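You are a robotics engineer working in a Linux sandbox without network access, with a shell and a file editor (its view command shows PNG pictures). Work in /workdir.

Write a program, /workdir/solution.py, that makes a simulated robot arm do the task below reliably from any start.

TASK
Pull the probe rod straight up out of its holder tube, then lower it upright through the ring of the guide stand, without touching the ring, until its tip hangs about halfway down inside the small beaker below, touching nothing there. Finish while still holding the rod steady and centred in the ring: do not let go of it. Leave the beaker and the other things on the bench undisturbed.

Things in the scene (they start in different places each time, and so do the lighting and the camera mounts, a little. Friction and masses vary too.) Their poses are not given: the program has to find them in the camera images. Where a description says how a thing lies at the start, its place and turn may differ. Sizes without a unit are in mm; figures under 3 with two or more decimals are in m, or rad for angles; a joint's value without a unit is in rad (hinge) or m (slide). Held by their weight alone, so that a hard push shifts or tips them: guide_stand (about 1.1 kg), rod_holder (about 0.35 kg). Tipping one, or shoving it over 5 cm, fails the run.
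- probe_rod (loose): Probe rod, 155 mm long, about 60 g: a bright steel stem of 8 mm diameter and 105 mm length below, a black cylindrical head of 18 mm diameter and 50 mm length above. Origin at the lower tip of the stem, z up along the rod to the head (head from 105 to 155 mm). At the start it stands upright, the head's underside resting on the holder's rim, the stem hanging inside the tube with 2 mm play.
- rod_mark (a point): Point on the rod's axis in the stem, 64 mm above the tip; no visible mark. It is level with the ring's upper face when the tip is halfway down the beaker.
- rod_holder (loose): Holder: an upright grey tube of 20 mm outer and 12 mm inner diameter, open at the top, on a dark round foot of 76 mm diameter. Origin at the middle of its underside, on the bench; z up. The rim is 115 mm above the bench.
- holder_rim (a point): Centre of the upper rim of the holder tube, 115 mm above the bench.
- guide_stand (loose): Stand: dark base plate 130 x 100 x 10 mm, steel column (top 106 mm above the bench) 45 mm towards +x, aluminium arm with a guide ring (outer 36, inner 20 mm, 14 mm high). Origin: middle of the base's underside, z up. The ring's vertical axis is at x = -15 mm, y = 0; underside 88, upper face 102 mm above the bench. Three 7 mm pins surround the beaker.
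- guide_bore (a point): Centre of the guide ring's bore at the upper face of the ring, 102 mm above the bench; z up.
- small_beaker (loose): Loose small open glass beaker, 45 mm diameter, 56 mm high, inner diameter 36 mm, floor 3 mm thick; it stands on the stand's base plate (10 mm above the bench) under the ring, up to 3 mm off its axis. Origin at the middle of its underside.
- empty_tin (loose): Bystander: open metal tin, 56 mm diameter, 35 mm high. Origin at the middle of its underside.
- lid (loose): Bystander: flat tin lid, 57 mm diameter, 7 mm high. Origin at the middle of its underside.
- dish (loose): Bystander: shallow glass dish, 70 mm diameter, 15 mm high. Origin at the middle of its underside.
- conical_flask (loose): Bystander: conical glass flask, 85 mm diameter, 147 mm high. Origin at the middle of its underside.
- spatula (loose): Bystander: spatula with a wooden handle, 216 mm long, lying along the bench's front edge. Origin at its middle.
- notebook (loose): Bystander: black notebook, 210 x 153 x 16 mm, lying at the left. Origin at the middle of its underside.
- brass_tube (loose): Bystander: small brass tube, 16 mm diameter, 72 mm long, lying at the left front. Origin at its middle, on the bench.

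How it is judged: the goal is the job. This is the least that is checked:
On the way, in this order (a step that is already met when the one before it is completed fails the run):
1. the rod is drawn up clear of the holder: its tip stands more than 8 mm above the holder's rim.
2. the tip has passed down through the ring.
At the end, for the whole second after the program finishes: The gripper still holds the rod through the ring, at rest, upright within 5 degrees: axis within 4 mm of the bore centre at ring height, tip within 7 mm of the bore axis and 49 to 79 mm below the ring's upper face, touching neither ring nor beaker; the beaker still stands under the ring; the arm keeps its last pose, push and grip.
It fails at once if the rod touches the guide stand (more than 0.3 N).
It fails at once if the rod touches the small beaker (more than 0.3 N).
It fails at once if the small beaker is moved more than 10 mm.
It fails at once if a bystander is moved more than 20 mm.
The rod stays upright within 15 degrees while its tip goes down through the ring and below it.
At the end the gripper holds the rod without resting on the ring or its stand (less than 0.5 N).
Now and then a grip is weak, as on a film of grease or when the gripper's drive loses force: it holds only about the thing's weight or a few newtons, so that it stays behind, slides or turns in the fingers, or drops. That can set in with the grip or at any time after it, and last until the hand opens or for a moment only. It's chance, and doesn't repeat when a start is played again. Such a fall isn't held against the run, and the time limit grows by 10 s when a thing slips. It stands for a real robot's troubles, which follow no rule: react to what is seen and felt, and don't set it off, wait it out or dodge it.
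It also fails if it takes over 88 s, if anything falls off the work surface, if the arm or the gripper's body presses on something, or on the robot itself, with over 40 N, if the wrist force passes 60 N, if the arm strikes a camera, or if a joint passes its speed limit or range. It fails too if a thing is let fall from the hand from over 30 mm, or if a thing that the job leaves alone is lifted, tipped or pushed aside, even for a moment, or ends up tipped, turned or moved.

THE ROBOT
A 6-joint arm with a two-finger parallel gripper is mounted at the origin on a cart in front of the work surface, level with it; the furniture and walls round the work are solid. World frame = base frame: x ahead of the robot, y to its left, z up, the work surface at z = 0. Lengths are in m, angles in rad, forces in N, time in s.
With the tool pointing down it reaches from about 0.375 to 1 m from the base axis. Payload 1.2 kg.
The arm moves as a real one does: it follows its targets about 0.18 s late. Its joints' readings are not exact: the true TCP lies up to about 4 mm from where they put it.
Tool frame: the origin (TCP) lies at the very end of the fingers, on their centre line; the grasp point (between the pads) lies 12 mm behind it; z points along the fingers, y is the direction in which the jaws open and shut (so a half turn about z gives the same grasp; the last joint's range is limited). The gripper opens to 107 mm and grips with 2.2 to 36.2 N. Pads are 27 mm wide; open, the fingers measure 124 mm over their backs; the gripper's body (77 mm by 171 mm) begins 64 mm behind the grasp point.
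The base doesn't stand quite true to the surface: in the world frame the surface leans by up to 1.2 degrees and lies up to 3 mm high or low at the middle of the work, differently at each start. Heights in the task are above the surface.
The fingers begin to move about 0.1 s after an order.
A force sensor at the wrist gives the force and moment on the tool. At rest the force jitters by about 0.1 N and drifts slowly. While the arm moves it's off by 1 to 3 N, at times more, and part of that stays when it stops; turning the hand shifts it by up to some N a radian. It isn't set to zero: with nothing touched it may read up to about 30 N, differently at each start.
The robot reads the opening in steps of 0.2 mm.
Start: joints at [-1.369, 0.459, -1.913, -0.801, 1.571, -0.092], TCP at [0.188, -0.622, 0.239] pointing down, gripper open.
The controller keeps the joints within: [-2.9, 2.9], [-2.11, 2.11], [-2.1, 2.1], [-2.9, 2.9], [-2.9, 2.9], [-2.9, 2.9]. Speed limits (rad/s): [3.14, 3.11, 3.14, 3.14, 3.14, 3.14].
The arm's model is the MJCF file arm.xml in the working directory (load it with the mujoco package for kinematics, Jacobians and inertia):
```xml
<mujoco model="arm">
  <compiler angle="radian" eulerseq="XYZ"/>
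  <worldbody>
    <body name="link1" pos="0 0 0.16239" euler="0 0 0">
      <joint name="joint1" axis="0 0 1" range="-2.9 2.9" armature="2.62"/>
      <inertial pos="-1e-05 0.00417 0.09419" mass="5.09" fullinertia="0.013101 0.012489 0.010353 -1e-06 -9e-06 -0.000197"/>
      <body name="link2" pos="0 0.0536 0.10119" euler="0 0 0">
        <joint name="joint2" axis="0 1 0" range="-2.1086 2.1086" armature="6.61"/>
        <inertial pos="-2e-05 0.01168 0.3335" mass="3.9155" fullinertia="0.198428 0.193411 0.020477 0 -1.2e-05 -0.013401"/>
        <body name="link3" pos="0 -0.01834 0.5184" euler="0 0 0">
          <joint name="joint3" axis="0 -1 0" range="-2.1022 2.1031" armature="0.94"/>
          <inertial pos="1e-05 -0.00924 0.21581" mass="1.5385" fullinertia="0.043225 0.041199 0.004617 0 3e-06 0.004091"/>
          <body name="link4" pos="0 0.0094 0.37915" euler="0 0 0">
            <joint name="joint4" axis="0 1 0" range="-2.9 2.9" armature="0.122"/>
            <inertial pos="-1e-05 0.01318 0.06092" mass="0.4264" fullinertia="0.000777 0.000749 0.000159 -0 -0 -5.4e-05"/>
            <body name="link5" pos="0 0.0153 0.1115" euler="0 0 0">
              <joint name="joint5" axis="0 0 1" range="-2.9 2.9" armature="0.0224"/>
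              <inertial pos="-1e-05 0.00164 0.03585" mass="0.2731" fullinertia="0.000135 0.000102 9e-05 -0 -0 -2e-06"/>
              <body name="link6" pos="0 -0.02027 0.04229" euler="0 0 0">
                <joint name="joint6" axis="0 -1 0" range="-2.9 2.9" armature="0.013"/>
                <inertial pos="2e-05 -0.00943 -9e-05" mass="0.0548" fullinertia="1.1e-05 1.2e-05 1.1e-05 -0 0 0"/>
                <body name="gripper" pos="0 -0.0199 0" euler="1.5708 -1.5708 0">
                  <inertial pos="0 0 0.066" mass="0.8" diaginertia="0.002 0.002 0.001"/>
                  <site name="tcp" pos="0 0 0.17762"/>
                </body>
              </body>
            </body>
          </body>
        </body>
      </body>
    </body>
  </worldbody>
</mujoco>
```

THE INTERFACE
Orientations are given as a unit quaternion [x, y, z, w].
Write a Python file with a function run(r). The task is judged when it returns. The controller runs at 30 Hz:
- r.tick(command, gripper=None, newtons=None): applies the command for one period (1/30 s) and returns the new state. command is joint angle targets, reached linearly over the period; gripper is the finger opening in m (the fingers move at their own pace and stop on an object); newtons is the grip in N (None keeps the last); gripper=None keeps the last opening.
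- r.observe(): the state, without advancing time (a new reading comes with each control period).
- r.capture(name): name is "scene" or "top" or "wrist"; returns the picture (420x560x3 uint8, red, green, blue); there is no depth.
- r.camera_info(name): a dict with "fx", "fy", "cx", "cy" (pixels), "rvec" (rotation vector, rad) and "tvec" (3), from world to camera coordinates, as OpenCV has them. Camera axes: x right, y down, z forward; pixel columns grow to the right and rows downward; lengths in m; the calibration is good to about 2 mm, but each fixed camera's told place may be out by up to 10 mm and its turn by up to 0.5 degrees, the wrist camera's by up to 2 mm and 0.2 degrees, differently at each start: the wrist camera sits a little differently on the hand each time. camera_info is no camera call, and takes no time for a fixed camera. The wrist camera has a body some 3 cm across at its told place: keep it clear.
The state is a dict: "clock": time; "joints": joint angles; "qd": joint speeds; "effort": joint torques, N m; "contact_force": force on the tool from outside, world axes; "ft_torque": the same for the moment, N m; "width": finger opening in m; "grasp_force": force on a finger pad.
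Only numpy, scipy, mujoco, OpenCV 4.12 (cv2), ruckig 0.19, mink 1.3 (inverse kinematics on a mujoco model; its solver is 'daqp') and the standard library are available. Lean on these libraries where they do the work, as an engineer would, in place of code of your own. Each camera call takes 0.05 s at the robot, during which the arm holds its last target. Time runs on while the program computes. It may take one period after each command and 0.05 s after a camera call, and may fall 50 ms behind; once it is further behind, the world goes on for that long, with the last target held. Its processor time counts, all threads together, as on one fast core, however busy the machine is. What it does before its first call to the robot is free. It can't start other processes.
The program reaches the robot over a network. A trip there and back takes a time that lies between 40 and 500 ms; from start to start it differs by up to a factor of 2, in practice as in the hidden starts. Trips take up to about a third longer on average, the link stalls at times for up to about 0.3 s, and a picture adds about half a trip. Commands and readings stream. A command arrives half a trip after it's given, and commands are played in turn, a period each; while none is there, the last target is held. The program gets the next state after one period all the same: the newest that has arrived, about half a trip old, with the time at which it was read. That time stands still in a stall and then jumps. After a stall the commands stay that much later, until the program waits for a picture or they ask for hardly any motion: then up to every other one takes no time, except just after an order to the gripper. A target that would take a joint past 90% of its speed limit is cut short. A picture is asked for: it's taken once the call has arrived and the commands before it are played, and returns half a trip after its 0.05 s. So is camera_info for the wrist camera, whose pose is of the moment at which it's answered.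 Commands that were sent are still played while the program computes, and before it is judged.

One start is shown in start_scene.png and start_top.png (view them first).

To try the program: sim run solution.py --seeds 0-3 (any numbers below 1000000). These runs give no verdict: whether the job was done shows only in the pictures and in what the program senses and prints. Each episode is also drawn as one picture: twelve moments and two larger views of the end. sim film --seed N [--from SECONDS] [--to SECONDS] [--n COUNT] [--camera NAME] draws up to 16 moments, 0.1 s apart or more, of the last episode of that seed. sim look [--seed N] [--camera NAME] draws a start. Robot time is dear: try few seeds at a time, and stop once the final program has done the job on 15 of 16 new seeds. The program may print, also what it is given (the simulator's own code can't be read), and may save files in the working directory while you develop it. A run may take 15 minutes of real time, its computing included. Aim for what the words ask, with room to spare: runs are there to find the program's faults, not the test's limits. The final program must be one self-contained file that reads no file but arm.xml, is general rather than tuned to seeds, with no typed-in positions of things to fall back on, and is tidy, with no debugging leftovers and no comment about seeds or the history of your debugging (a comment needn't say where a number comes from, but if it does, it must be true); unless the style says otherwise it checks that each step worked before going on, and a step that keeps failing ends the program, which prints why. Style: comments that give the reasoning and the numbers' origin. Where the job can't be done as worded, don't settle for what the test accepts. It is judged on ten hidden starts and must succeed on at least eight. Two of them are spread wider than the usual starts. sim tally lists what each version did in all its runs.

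View /workdir/start_scene.png

View /workdir/start_top.png

```bash
cd /workdir; ls -la; sim --help; sim run --help; sim look --help; sim film --help; nproc; python -V
```

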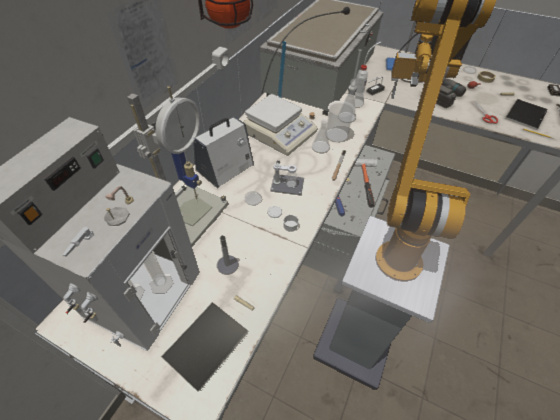

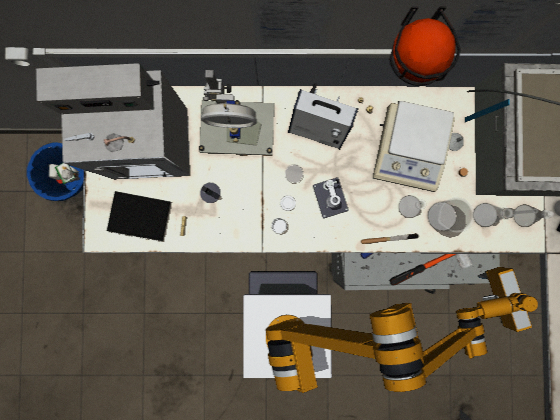

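```text
total 672
drwxr-xr-x  3 agent agent   4096 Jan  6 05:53 .
drwxr-xr-x 23 root  root    4096 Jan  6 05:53 ..
-rw-r--r--  1 agent agent   2074 Jan  1  1970 arm.xml
drwxr-xr-x  2 agent agent   4096 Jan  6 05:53 pics
-rw-r--r--  1 agent agent 293847 Jan  1  1970 start_scene.png
-rw-r--r--  1 agent agent 376225 Jan  1  1970 start_top.png
usage: sim [-h] {run,look,film,tally} ...

positional arguments:
  {run,look,film,tally}

options:
  -h, --help            show this help message and exit
usage: sim run [-h] [--seeds SEEDS] [--film] program

positional arguments:
  program

options:
  -h, --help     show this help message and exit
  --seeds SEEDS
  --film
usage: sim look [-h] [--seed SEED] [--camera CAMERA]

options:
  -h, --help       show this help message and exit
  --seed SEED
  --camera CAMERA
usage: sim film [-h] [--seed SEED] [--from START] [--to STOP] [--n N]
                [--camera CAMERA]

options:
  -h, --help       show this help message and exit
  --seed SEED
  --from START
  --to STOP
  --n N
  --camera CAMERA
4
Python 3.13.15
```

```bash
cd /workdir; for s in 0 1 2 3; do sim look --seed $s; done; sim look --seed 0 --camera wrist; ls pics; sim tally
```

```text
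picture: /workdir/pics/look_1.png
picture: /workdir/pics/look_2.png
picture: /workdir/pics/look_3.png
picture: /workdir/pics/look_4.png
picture: /workdir/pics/look_5.png
look_1.png
look_2.png
look_3.png
look_4.png
look_5.png
no runs yet
```

View /workdir/pics/look_1.png

View /workdir/pics/look_2.png

View /workdir/pics/look_5.png

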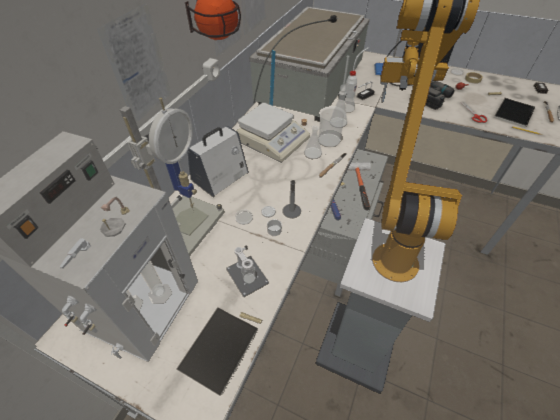

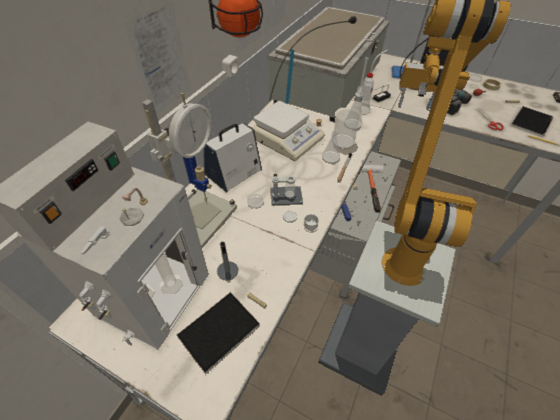

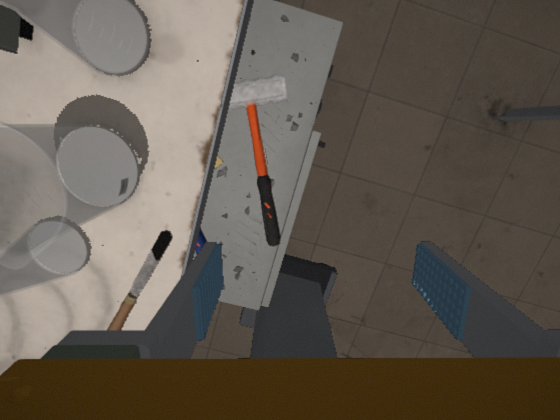

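```bash
cd /workdir; mkdir -p data; cat > probe0.py <<'E'
import numpy as np, pickle, os, time
def run(r):
    d={}
    s=r.observe(); d['s']=s; print(s)
    for c in ('top','scene','wrist'):
        d[c]=r.capture(c); d[c+'_i']=r.camera_info(c); print(c,d[c+'_i'], r.observe()['clock'])
    n=len([f for f in os.listdir('data') if f.startswith('p0_')])
    pickle.dump(d,open('data/p0_%d.pkl'%int(abs(d['top_i']['tvec'][0])*1e6),'wb'))
E
sim run probe0.py --seeds 0-3; ls data pics
```

```text
seed 0: ran (3.24 s)
  peaks (forces smoothed over 0.04 s; joint_speed as a share of its limit): {'wrist_N': 0.02, 'joint_speed': 0.0}
  printed:
    {'clock': 0.0, 'joints': array([-1.36940867,  0.45911322, -1.91291252, -0.80003539,  1.5708041 ,
           -0.09242493]), 'qd': array([ 0.00087372, -0.00054782, -0.00158178, -0.00194969, -0.00159729,
            0.00022599]), 'effort': array([-2.94044656e-02, -2.05986484e+01,  9.02950606e+00, -2.01688599e+00,
           -1.33979913e-02,  2.06875669e-02]), 'contact_force': array([  5.80822719,  11.1861167 , -18.73819315]), 'ft_torque': array([ 0.38204543, -0.01814125,  0.10851288]), 'grasp_force': 0.0, 'width': 0.106757}
    top {'fx': 480.9626584193367, 'fy': 480.9626584193367, 'cx': 274.130947410734, 'cy': 204.51807220460483, 'rvec': array([ 2.18372928, -2.1847884 ,  0.05822402]), 'tvec': array([0.06386398, 0.49006145, 1.71989834])} 0.3583
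    scene {'fx': 341.34957655154335, 'fy': 341.34957655154335, 'cx': 272.72573311608573, 'cy': 211.40730629536733, 'rvec': array([ 0.59018891, -2.74273802,  0.99488279]), 'tvec': array([0.42117122, 0.17457674, 1.20898212])} 0.9167
    wrist {'fx': 306.6548216365443, 'fy': 306.6548216365443, 'cx': 283.251486125653, 'cy': 207.34182864497495, 'rvec': array([-0.44924821,  3.03727879,  0.43120752]), 'tvec': array([0.01922915, 0.58680822, 0.58145292])} 1.7833
seed 1: ran (2.56 s)
  peaks (forces smoothed over 0.04 s; joint_speed as a share of its limit): {'wrist_N': 0.03, 'joint_speed': 0.0}
  printed:
    {'clock': 0.0, 'joints': array([-1.36940844,  0.45912901, -1.91292871, -0.8000474 ,  1.57079656,
           -0.09239404]), 'qd': array([-0.00029176,  0.00019409, -0.00161172, -0.00053608,  0.001744  ,
            0.00164311]), 'effort': array([  0.39918394, -20.82697058,   8.98949024,  -2.00239751,
             0.0596428 ,   0.04851177]), 'contact_force': array([  1.67207056, -10.6478638 ,  -4.83145975]), 'ft_torque': array([ 0.0353502 , -0.00293479,  0.03178457]), 'grasp_force': 0.0, 'width': 0.106757}
    top {'fx': 480.9626584193367, 'fy': 480.9626584193367, 'cx': 274.130947410734, 'cy': 204.51807220460483, 'rvec': array([ 2.18748343, -2.22966619,  0.03389024]), 'tvec': array([0.06168815, 0.45039725, 1.72709397])} 0.2333
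    scene {'fx': 341.34957655154335, 'fy': 341.34957655154335, 'cx': 272.72573311608573, 'cy': 211.40730629536733, 'rvec': array([ 0.68340317, -2.72606513,  1.00446053]), 'tvec': array([0.47155299, 0.19103625, 1.20562114])} 0.6167
    wrist {'fx': 306.6548216365443, 'fy': 306.6548216365443, 'cx': 283.251486125653, 'cy': 207.34182864497495, 'rvec': array([-0.44922745,  3.03727153,  0.43121299]), 'tvec': array([0.01922514, 0.58680633, 0.58145399])} 1.1667
seed 2: ran (3.03 s)
  peaks (forces smoothed over 0.04 s; joint_speed as a share of its limit): {'wrist_N': 0.02, 'joint_speed': 0.0}
  printed:
    {'clock': 0.0, 'joints': array([-1.36937879,  0.45912307, -1.91292137, -0.80003577,  1.57079563,
           -0.09238457]), 'qd': array([-0.00064352, -0.00093641,  0.00057951,  0.00054023,  0.00118877,
           -0.00137584]), 'effort': array([-1.29844116e-01, -2.06759115e+01,  9.04141766e+00, -2.01922913e+00,
           -1.19292743e-02, -3.75355561e-02]), 'contact_force': array([ -0.43406315,  -4.07080797, -16.07630293]), 'ft_torque': array([ 0.078486  , -0.24418545,  0.06098583]), 'grasp_force': 0.0, 'width': 0.106757}
    top {'fx': 480.9626584193367, 'fy': 480.9626584193367, 'cx': 274.130947410734, 'cy': 204.51807220460483, 'rvec': array([ 2.14440327, -2.21119845,  0.05340775]), 'tvec': array([0.0676683 , 0.47509727, 1.74078973])} 0.3583
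    scene {'fx': 341.34957655154335, 'fy': 341.34957655154335, 'cx': 272.72573311608573, 'cy': 211.40730629536733, 'rvec': array([ 0.6565698 , -2.72527093,  0.98602631]), 'tvec': array([0.43068972, 0.184823  , 1.20497534])} 0.8167
    wrist {'fx': 306.6548216365443, 'fy': 306.6548216365443, 'cx': 283.251486125653, 'cy': 207.34182864497495, 'rvec': array([-0.44925242,  3.03727867,  0.43120691]), 'tvec': array([0.01922866, 0.58680529, 0.58145637])} 1.5917
seed 3: ran (2.67 s)
  peaks (forces smoothed over 0.04 s; joint_speed as a share of its limit): {'wrist_N': 0.02, 'joint_speed': 0.0}
  printed:
    {'clock': 0.0, 'joints': array([-1.3693835 ,  0.45852297, -1.91293357, -0.80003724,  1.57083275,
           -0.09239996]), 'qd': array([-0.00086363,  0.00082214,  0.00020898,  0.00059395, -0.00046065,
           -0.00089992]), 'effort': array([-4.26685392e-01, -2.32859196e+01,  8.95091171e+00, -1.95331791e+00,
            3.18707376e-04, -7.71637624e-03]), 'contact_force': array([ 5.27498768, -0.02145129,  0.49214631]), 'ft_torque': array([-0.01121515, -0.06650734,  0.04889686]), 'grasp_force': 0.0, 'width': 0.106757}
    top {'fx': 480.9626584193367, 'fy': 480.9626584193367, 'cx': 274.130947410734, 'cy': 204.51807220460483, 'rvec': array([ 2.16941108, -2.19669984,  0.07120219]), 'tvec': array([0.05064312, 0.4661935 , 1.73165143])} 0.2667
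    scene {'fx': 341.34957655154335, 'fy': 341.34957655154335, 'cx': 272.72573311608573, 'cy': 211.40730629536733, 'rvec': array([ 0.67860063, -2.70405173,  1.00956552]), 'tvec': array([0.44197769, 0.19266514, 1.2046471 ])} 0.6667
    wrist {'fx': 306.6548216365443, 'fy': 306.6548216365443, 'cx': 283.251486125653, 'cy': 207.34182864497495, 'rvec': array([-0.44927689,  3.03744999,  0.43026791]), 'tvec': array([0.01921802, 0.58696331, 0.58149818])} 1.25
4 run
data:
p0_50643.pkl
p0_61688.pkl
p0_63863.pkl
p0_67668.pkl

pics:
look_1.png
look_2.png
look_3.png
look_4.png
look_5.png
```

```bash
cd /workdir; cat > an0.py <<'E'
import numpy as np, pickle, glob, cv2, mujoco
np.set_printoptions(precision=4,suppress=True)
m=mujoco.MjModel.from_xml_path('arm.xml'); D=mujoco.MjData(m)
ims=[]
for f in sorted(glob.glob('data/p0_*')):
    d=pickle.load(open(f,'rb'))
    D.qpos[:]=d['s']['joints']; mujoco.mj_kinematics(m,D)
    p=D.site_xpos[0];R=D.site_xmat[0].reshape(3,3)
    for c in ('top','scene','wrist'):
        i=d[c+'_i'];Rc=cv2.Rodrigues(i['rvec'])[0];C=-Rc.T@i['tvec']
        print(c,C)
    print(p,R,'\ncam in tool',R.T@(C-p),R.T@Rc.T)
    # ortho
    i=d['top_i'];Rc=cv2.Rodrigues(i['rvec'])[0];K=np.array([[i['fx'],0,i['cx']],[0,i['fy'],i['cy']],[0,0,1]])
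    A=np.array([[0,-.001,.95],[-.001,0,.7],[0,0,1]])
    H=K@np.c_[Rc[:,:2],i['tvec']]@A
    im=cv2.warpPerspective(d['top'],H,(1400,750),flags=cv2.WARP_INVERSE_MAP|cv2.INTER_CUBIC)
    for x in range(50,750,100): cv2.putText(im,'%.2f'%(.95-x/1000),(0,x),0,.5,(255,0,0))
    for x in range(0,1400,100): cv2.putText(im,'|%.1f'%(.7-x/1000),(x,740),0,.5,(255,0,0))
    ims.append(im)
cv2.imwrite('a.png',cv2.resize(np.vstack([np.hstack(ims[:2]),np.hstack(ims[2:])]),None,fx=.7,fy=.7)[...,::-1])
E
python an0.py
```

View /workdir/a.png

```text
top [0.3438 0.0366 1.7604]
scene [0.0782 0.7751 1.0377]
wrist [ 0.2284 -0.6887  0.3956]
[ 0.1882 -0.622   0.2384] [[ 0.2896 -0.9571 -0.0001]
 [-0.9571 -0.2896  0.0006]
 [-0.0006 -0.0001 -1.    ]] 
cam in tool [ 0.0754 -0.0192 -0.1573] [[-0.0001 -0.9608 -0.2771]
 [ 1.     -0.0001  0.0001]
 [-0.0001 -0.2771  0.9608]]
top [0.403  0.0582 1.7389]
scene [0.129  0.7862 1.0381]
wrist [ 0.2284 -0.6888  0.3951]
[ 0.1882 -0.622   0.238 ] [[ 0.2896 -0.9572 -0.0002]
 [-0.9572 -0.2896  0.0012]
 [-0.0012 -0.0001 -1.    ]] 
cam in tool [ 0.0754 -0.0192 -0.1572] [[-0.0001 -0.9608 -0.2772]
 [ 1.     -0.0001  0.0001]
 [-0.0001 -0.2772  0.9608]]
top [0.38   0.046  1.7481]
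scene [0.0943 0.754  1.0451]
wrist [ 0.2284 -0.6888  0.3951]
[ 0.1882 -0.622   0.238 ] [[ 0.2896 -0.9571 -0.0002]
 [-0.9571 -0.2896  0.0012]
 [-0.0012 -0.0001 -1.    ]] 
cam in tool [ 0.0754 -0.0192 -0.1572] [[-0.0001 -0.9608 -0.2772]
 [ 1.     -0.0001  0.0001]
 [-0.0001 -0.2772  0.9608]]
top [0.3578 0.0223 1.7698]
scene [0.0844 0.754  1.0469]
wrist [ 0.2284 -0.6888  0.3952]
[ 0.1882 -0.622   0.238 ] [[ 0.2896 -0.9572 -0.0002]
 [-0.9572 -0.2896  0.0012]
 [-0.0012 -0.0001 -1.    ]] 
cam in tool [ 0.0754 -0.0192 -0.1572] [[-0.0001 -0.9608 -0.2772]
 [ 1.     -0.0001  0.0001]
 [-0.0001 -0.2772  0.9608]]
```

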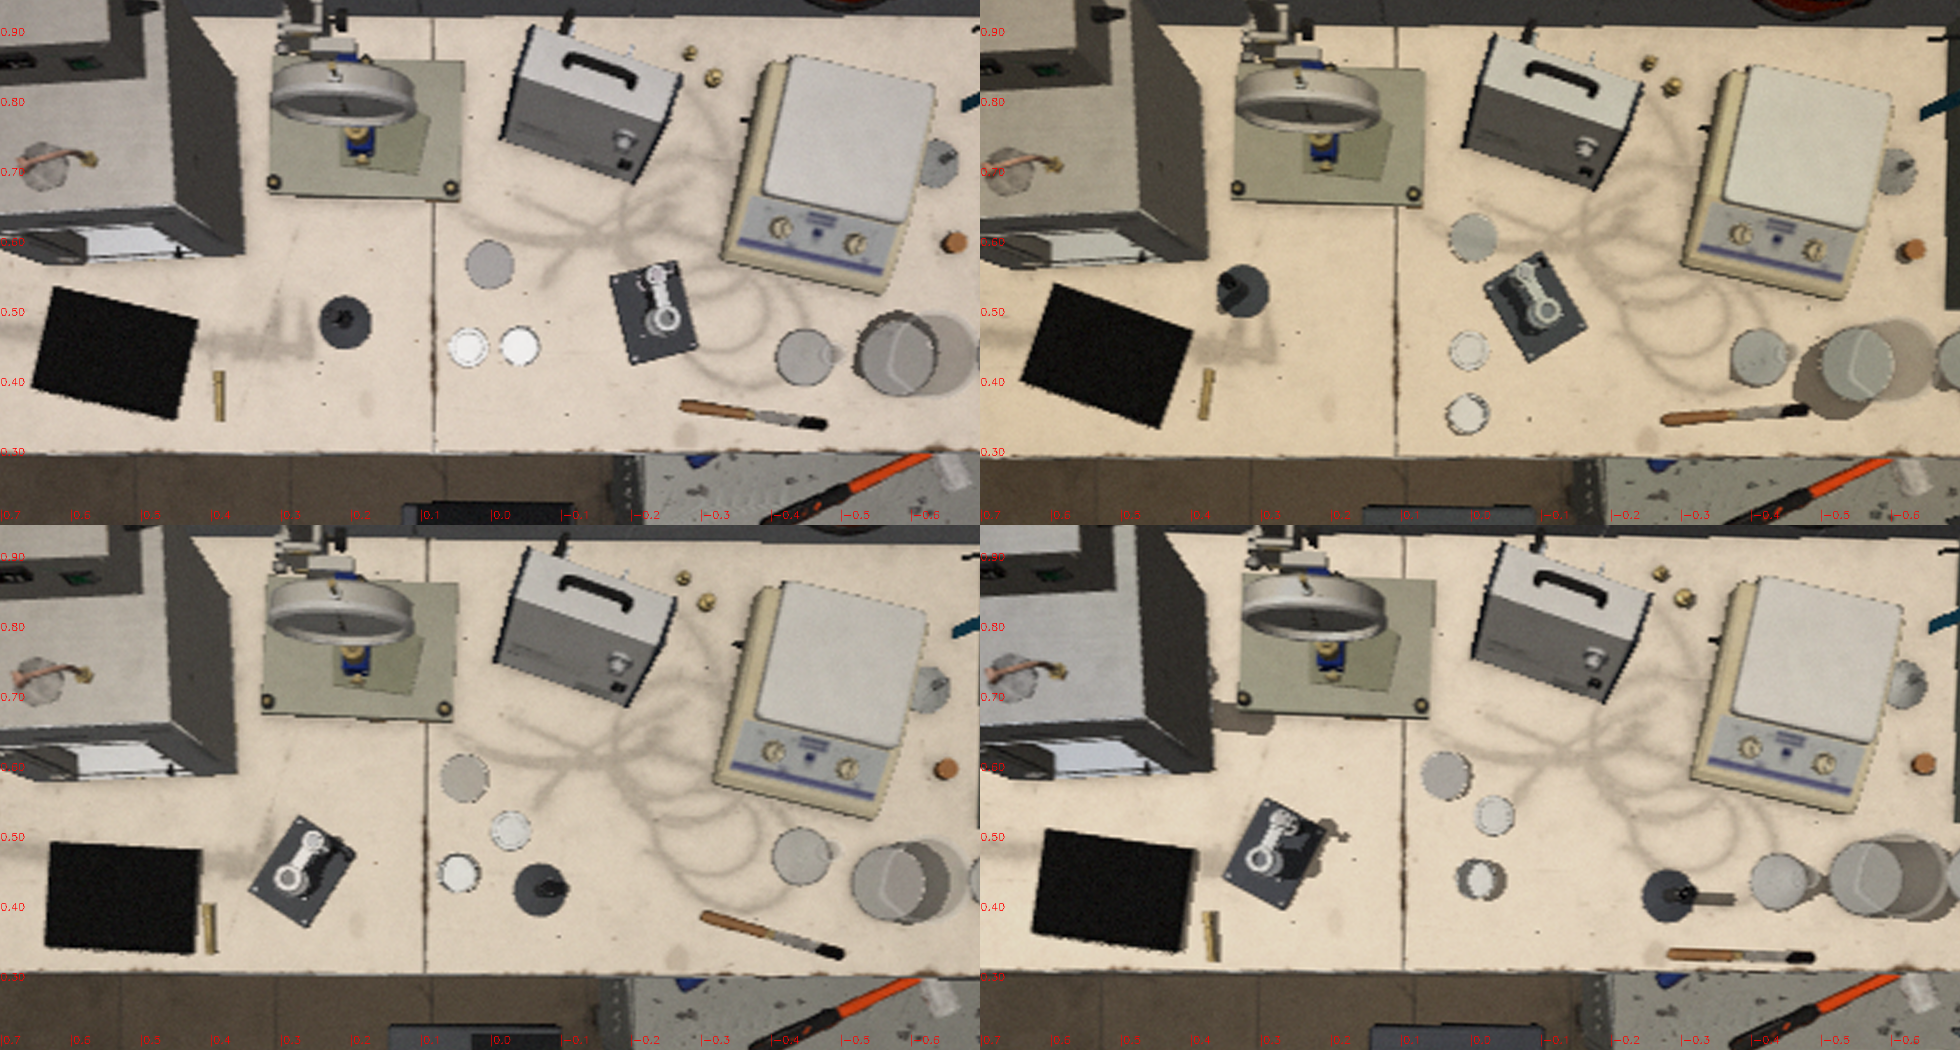

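```bash
cd /workdir; mkdir -p looks; time (for s in $(seq 0 47); do f=$(sim look --seed $s --camera top | awk '{print $2}'); mv $f looks/top_$s.png; done)
cat > an1.py <<'E'
import numpy as np, cv2
ims=[cv2.imread('looks/top_%d.png'%s)[110:270,120:470] for s in range(48)]
cv2.imwrite('a.png',np.vstack([np.hstack(ims[i*6:i*6+6]) for i in range(8)]))
E
python an1.py
```

View /workdir/a.png

```text

real	4m28.979s
user	0m2.395s
sys	0m1.352s
```

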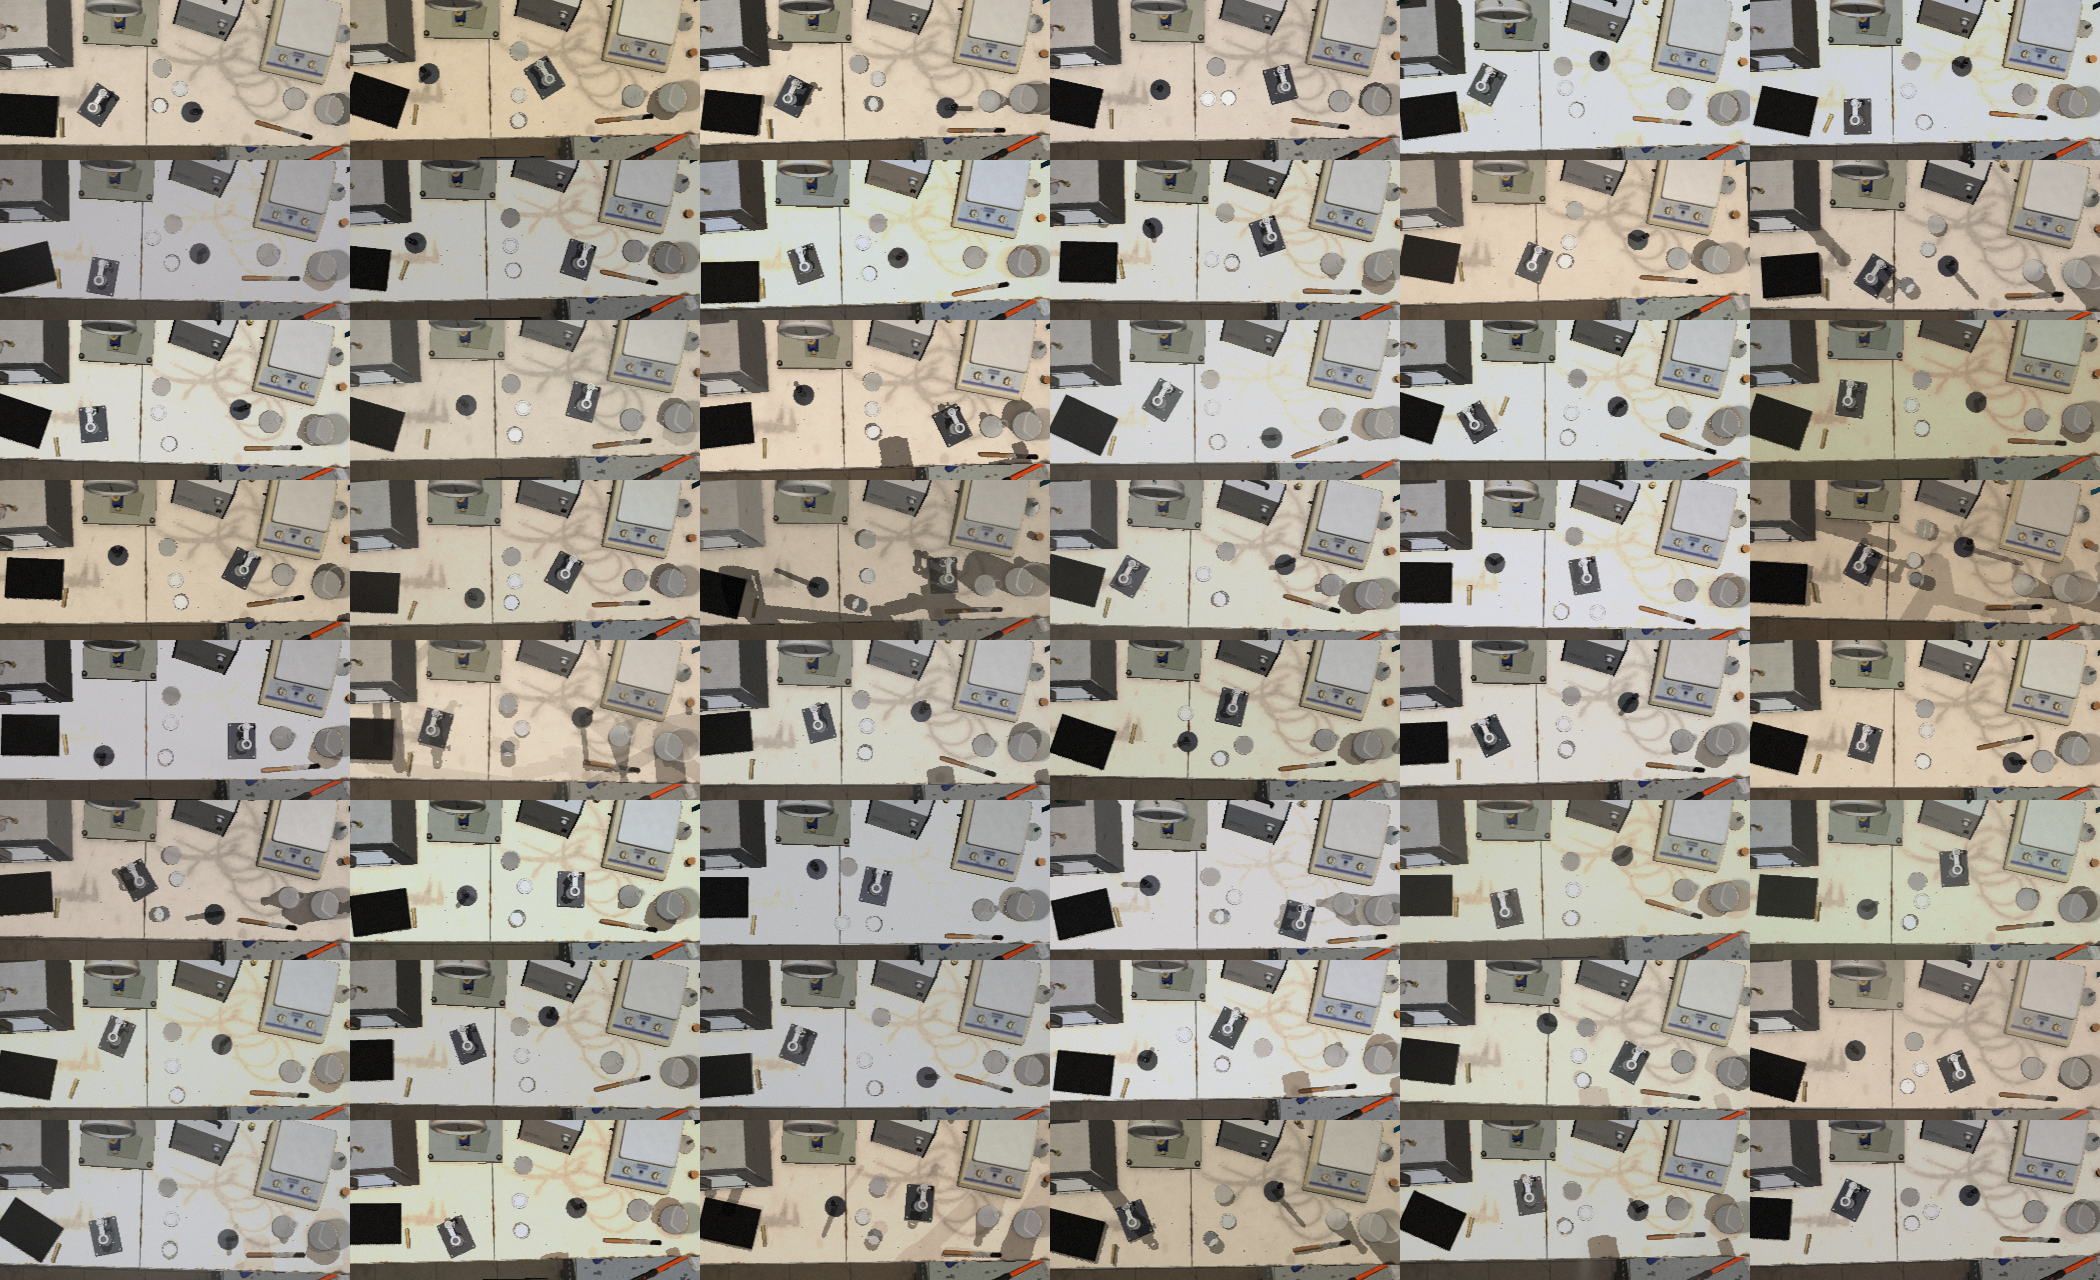

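```bash
cd /workdir; cat > an2.py <<'E'
import numpy as np, pickle, glob, cv2
d=pickle.load(open('data/p0_61688.pkl','rb'))
a=cv2.resize(d['top'][40:270,20:400],None,fx=4,fy=4,interpolation=cv2.INTER_CUBIC)
b=cv2.resize(d['scene'][50:370,20:400],None,fx=4,fy=4,interpolation=cv2.INTER_CUBIC)
cv2.imwrite('a.png',a[...,::-1]);cv2.imwrite('b.png',b[...,::-1])
E
python an2.py
cat > an3.py <<'E'
import numpy as np, mujoco
from scipy.spatial.transform import Rotation as Ro
np.set_printoptions(precision=2,suppress=True,linewidth=150)
m=mujoco.MjModel.from_xml_path('arm.xml'); D=mujoco.MjData(m)
def fk(q):
    D.qpos[:]=q; mujoco.mj_kinematics(m,D); mujoco.mj_comPos(m,D); return D.site_xpos[0].copy(),D.site_xmat[0].reshape(3,3).copy()
def ik(p,R,q):
    q=np.array(q,float);J=np.zeros((6,6))
    for i in range(100):
        a,B=fk(q);e=np.r_[p-a,Ro.from_matrix(R@B.T).as_rotvec()]
        if abs(e).max()<1e-5:return q
        mujoco.mj_jacSite(m,D,J[:3],J[3:],0);dq=J.T@np.linalg.solve(J@J.T+1e-5*np.eye(6),e);q+=dq*min(1,.3/abs(dq).max())
def ori(a,h):
    z=np.array([np.sin(a)*np.cos(h),np.sin(a)*np.sin(h),-np.cos(a)]);x=np.array([-np.cos(a)*np.cos(h),-np.cos(a)*np.sin(h),-np.sin(a)]);return np.c_[x,np.cross(z,x),z]
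for a in (25,35):
  for r in (.38,.42,.5,.62):
    for h in (0,30,-30,60,-60):
      for z in (.125,.26):
        q=ik(np.array([r,0,z]),ori(np.radians(a),np.radians(h)),[0,.3,-2,1.8,-1.57,0]);print(a,r,h,z,q,D.xpos[4])
q0=np.array([-1.369, 0.459, -1.913, -0.801, 1.571, -0.092])
E
python an3.py
```

View /workdir/a.png

View /workdir/b.png

```text
25 0.38 0 0.125 [-0.21  0.49 -2.16  1.63 -1.66 -0.19] [ 0.42 -0.04  0.39]
25 0.38 0 0.26 [-0.21  0.26 -2.01  2.01 -1.66 -0.19] [ 0.42 -0.04  0.52]
25 0.38 30 0.125 [-0.35  0.55 -2.12  1.75 -1.9  -0.83] [ 0.43 -0.11  0.37]
25 0.38 30 0.26 [-0.35  0.32 -1.98  2.12 -1.9  -0.83] [ 0.43 -0.11  0.5 ]
25 0.38 -30 0.125 [-0.05  0.52 -2.12  1.68 -1.38  0.44] [0.44 0.02 0.38]
25 0.38 -30 0.26 [-0.05  0.29 -1.98  2.05 -1.38  0.44] [0.44 0.02 0.52]
25 0.38 60 0.125 [-0.41  0.67 -2.01  1.98 -2.   -1.45] [ 0.47 -0.15  0.33]
25 0.38 60 0.26 [-0.41  0.44 -1.91  2.31 -2.   -1.45] [ 0.47 -0.15  0.47]
25 0.38 -60 0.125 [ 0.06  0.62 -2.01  1.88 -1.18  1.07] [0.49 0.07 0.35]
25 0.38 -60 0.26 [ 0.06  0.41 -1.89  2.21 -1.18  1.07] [0.49 0.07 0.49]
25 0.42 0 0.125 [-0.18  0.53 -2.06  1.69 -1.65 -0.17] [ 0.46 -0.04  0.39]
25 0.42 0 0.26 [-0.18  0.32 -1.91  2.05 -1.65 -0.17] [ 0.46 -0.04  0.52]
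25 0.42 30 0.125 [-0.31  0.59 -2.01  1.81 -1.89 -0.78] [ 0.48 -0.11  0.37]
25 0.42 30 0.26 [-0.31  0.38 -1.88  2.15 -1.89 -0.78] [ 0.48 -0.11  0.5 ]
25 0.42 -30 0.125 [-0.04  0.56 -2.01  1.74 -1.37  0.44] [0.48 0.02 0.38]
25 0.42 -30 0.26 [-0.04  0.36 -1.88  2.09 -1.37  0.44] [0.48 0.02 0.52]
25 0.42 60 0.125 [-0.37  0.7  -1.9   2.04 -2.   -1.4 ] [ 0.51 -0.15  0.33]
25 0.42 60 0.26 [-0.37  0.5  -1.8   2.35 -2.   -1.4 ] [ 0.51 -0.15  0.47]
25 0.42 -60 0.125 [ 0.05  0.67 -1.9   1.94 -1.18  1.06] [0.53 0.07 0.35]
25 0.42 -60 0.26 [ 0.05  0.47 -1.78  2.26 -1.18  1.06] [0.53 0.07 0.49]
25 0.5 0 0.125 [-0.15  0.63 -1.83  1.82 -1.63 -0.13] [ 0.54 -0.04  0.39]
25 0.5 0 0.26 [-0.15  0.45 -1.7   2.13 -1.63 -0.13] [ 0.54 -0.04  0.52]
25 0.5 30 0.125 [-0.25  0.68 -1.78  1.93 -1.87 -0.73] [ 0.56 -0.1   0.37]
25 0.5 30 0.26 [-0.25  0.5  -1.66  2.23 -1.87 -0.73] [ 0.56 -0.1   0.51]
25 0.5 -30 0.125 [-0.03  0.66 -1.79  1.87 -1.37  0.45] [0.56 0.03 0.38]
25 0.5 -30 0.26 [-0.03  0.49 -1.66  2.18 -1.37  0.45] [0.56 0.03 0.52]
25 0.5 60 0.125 [-0.3   0.79 -1.66  2.16 -2.   -1.33] [ 0.6  -0.14  0.34]
25 0.5 60 0.26 [-0.3   0.61 -1.56  2.44 -2.   -1.33] [ 0.6  -0.14  0.47]
25 0.5 -60 0.125 [ 0.04  0.76 -1.66  2.08 -1.19  1.05] [0.6  0.07 0.35]
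25 0.5 -60 0.26 [ 0.04  0.59 -1.55  2.36 -1.19  1.05] [0.6  0.07 0.49]
25 0.62 0 0.125 [-0.11  0.8  -1.46  2.02 -1.62 -0.1 ] [ 0.66 -0.03  0.39]
25 0.62 0 0.26 [-0.11  0.66 -1.33  2.3  -1.62 -0.1 ] [ 0.66 -0.03  0.52]
25 0.62 30 0.125 [-0.2   0.84 -1.4   2.13 -1.85 -0.67] [ 0.68 -0.09  0.37]
25 0.62 30 0.26 [-0.2   0.7  -1.27  2.4  -1.85 -0.67] [ 0.68 -0.09  0.51]
25 0.62 -30 0.125 [-0.03  0.83 -1.4   2.09 -1.37  0.46] [0.68 0.03 0.38]
25 0.62 -30 0.26 [-0.03  0.69 -1.27  2.36 -1.37  0.46] [0.68 0.03 0.52]
25 0.62 60 0.125 [-0.24  0.95 -1.25  2.39 -1.99 -1.26] [ 0.72 -0.13  0.34]
25 0.62 60 0.26 [-0.24  0.82 -1.14  2.63 -1.99 -1.26] [ 0.72 -0.13  0.48]
25 0.62 -60 0.125 [ 0.03  0.93 -1.25  2.31 -1.19  1.04] [0.72 0.07 0.36]
25 0.62 -60 0.26 [ 0.03  0.8  -1.13  2.56 -1.19  1.04] [0.72 0.07 0.49]
35 0.38 0 0.125 [-0.24  0.43 -2.28  1.4  -1.71 -0.2 ] [ 0.38 -0.04  0.39]
35 0.38 0 0.26 [-0.24  0.17 -2.11  1.83 -1.71 -0.2 ] [ 0.38 -0.04  0.52]
35 0.38 30 0.125 [-0.44  0.54 -2.2   1.6  -2.06 -0.87] [ 0.39 -0.14  0.36]
35 0.38 30 0.26 [-0.44  0.28 -2.06  1.99 -2.06 -0.87] [ 0.39 -0.14  0.5 ]
35 0.38 -30 0.125 [ 0.01  0.48 -2.21  1.48 -1.28  0.45] [0.4  0.05 0.38]
35 0.38 -30 0.26 [ 0.01  0.23 -2.06  1.88 -1.28  0.45] [0.4  0.05 0.52]
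35 0.38 60 0.125 [-0.51  0.71 -2.04  1.95 -2.18 -1.55] [ 0.44 -0.2   0.31]
35 0.38 60 0.26 [-0.51  0.47 -1.95  2.28 -2.18 -1.55] [ 0.44 -0.2   0.44]
35 0.38 -60 0.125 [ 0.15  0.64 -2.04  1.79 -1.01  1.12] [0.47 0.12 0.34]
35 0.38 -60 0.26 [ 0.15  0.41 -1.93  2.12 -1.01  1.12] [0.47 0.12 0.48]
35 0.42 0 0.125 [-0.2   0.47 -2.18  1.46 -1.69 -0.17] [ 0.42 -0.04  0.39]
35 0.42 0 0.26 [-0.2   0.24 -2.02  1.85 -1.69 -0.17] [ 0.42 -0.04  0.53]
35 0.42 30 0.125 [-0.39  0.57 -2.09  1.64 -2.04 -0.81] [ 0.44 -0.13  0.36]
35 0.42 30 0.26 [-0.39  0.34 -1.97  2.   -2.04 -0.81] [ 0.44 -0.13  0.5 ]
35 0.42 -30 0.125 [ 0.01  0.52 -2.11  1.54 -1.28  0.45] [0.44 0.05 0.38]
35 0.42 -30 0.26 [ 0.01  0.3  -1.96  1.91 -1.28  0.45] [0.44 0.05 0.52]
35 0.42 60 0.125 [-0.46  0.74 -1.93  2.   -2.18 -1.49] [ 0.49 -0.19  0.31]
35 0.42 60 0.26 [-0.46  0.51 -1.85  2.3  -2.18 -1.49] [ 0.49 -0.19  0.45]
35 0.42 -60 0.125 [ 0.13  0.67 -1.93  1.85 -1.01  1.1 ] [0.51 0.11 0.34]
35 0.42 -60 0.26 [ 0.13  0.46 -1.83  2.16 -1.01  1.1 ] [0.51 0.11 0.48]
35 0.5 0 0.125 [-0.16  0.57 -1.96  1.58 -1.66 -0.13] [ 0.5  -0.04  0.39]
35 0.5 0 0.26 [-0.16  0.37 -1.82  1.92 -1.66 -0.13] [ 0.5  -0.04  0.53]
35 0.5 30 0.125 [-0.31  0.64 -1.88  1.75 -2.01 -0.73] [ 0.52 -0.12  0.37]
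35 0.5 30 0.26 [-0.31  0.45 -1.76  2.06 -2.01 -0.73] [ 0.52 -0.12  0.5 ]
35 0.5 -30 0.125 [ 0.01  0.61 -1.89  1.66 -1.28  0.45] [0.52 0.05 0.38]
35 0.5 -30 0.26 [ 0.01  0.42 -1.76  1.99 -1.28  0.45] [0.52 0.05 0.52]
35 0.5 60 0.125 [-0.38  0.8  -1.7   2.11 -2.17 -1.39] [ 0.57 -0.18  0.32]
35 0.5 60 0.26 [-0.38  0.62 -1.61  2.38 -2.17 -1.39] [ 0.57 -0.18  0.45]
35 0.5 -60 0.125 [ 0.11  0.76 -1.7   1.98 -1.02  1.08] [0.59 0.11 0.35]
35 0.5 -60 0.26 [ 0.11  0.58 -1.6   2.26 -1.02  1.08] [0.59 0.11 0.48]
35 0.62 0 0.125 [-0.12  0.72 -1.61  1.77 -1.64 -0.1 ] [ 0.62 -0.03  0.39]
35 0.62 0 0.26 [-0.12  0.57 -1.47  2.06 -1.64 -0.1 ] [ 0.62 -0.03  0.53]
35 0.62 30 0.125 [-0.24  0.79 -1.52  1.93 -1.98 -0.66] [ 0.64 -0.11  0.37]
35 0.62 30 0.26 [-0.24  0.64 -1.39  2.21 -1.98 -0.66] [ 0.64 -0.11  0.51]
35 0.62 -30 0.125 [ 0.    0.77 -1.53  1.87 -1.28  0.45] [0.64 0.05 0.38]
35 0.62 -30 0.26 [ 0.    0.62 -1.4   2.14 -1.28  0.45] [0.64 0.05 0.52]
35 0.62 60 0.125 [-0.3   0.95 -1.3   2.31 -2.16 -1.3 ] [ 0.7  -0.17  0.33]
35 0.62 60 0.26 [-0.3   0.8  -1.2   2.55 -2.16 -1.3 ] [ 0.7  -0.17  0.46]
35 0.62 -60 0.125 [ 0.09  0.92 -1.31  2.2  -1.02  1.05] [0.71 0.11 0.35]
35 0.62 -60 0.26 [ 0.09  0.78 -1.2   2.45 -1.02  1.05] [0.71 0.11 0.48]
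```

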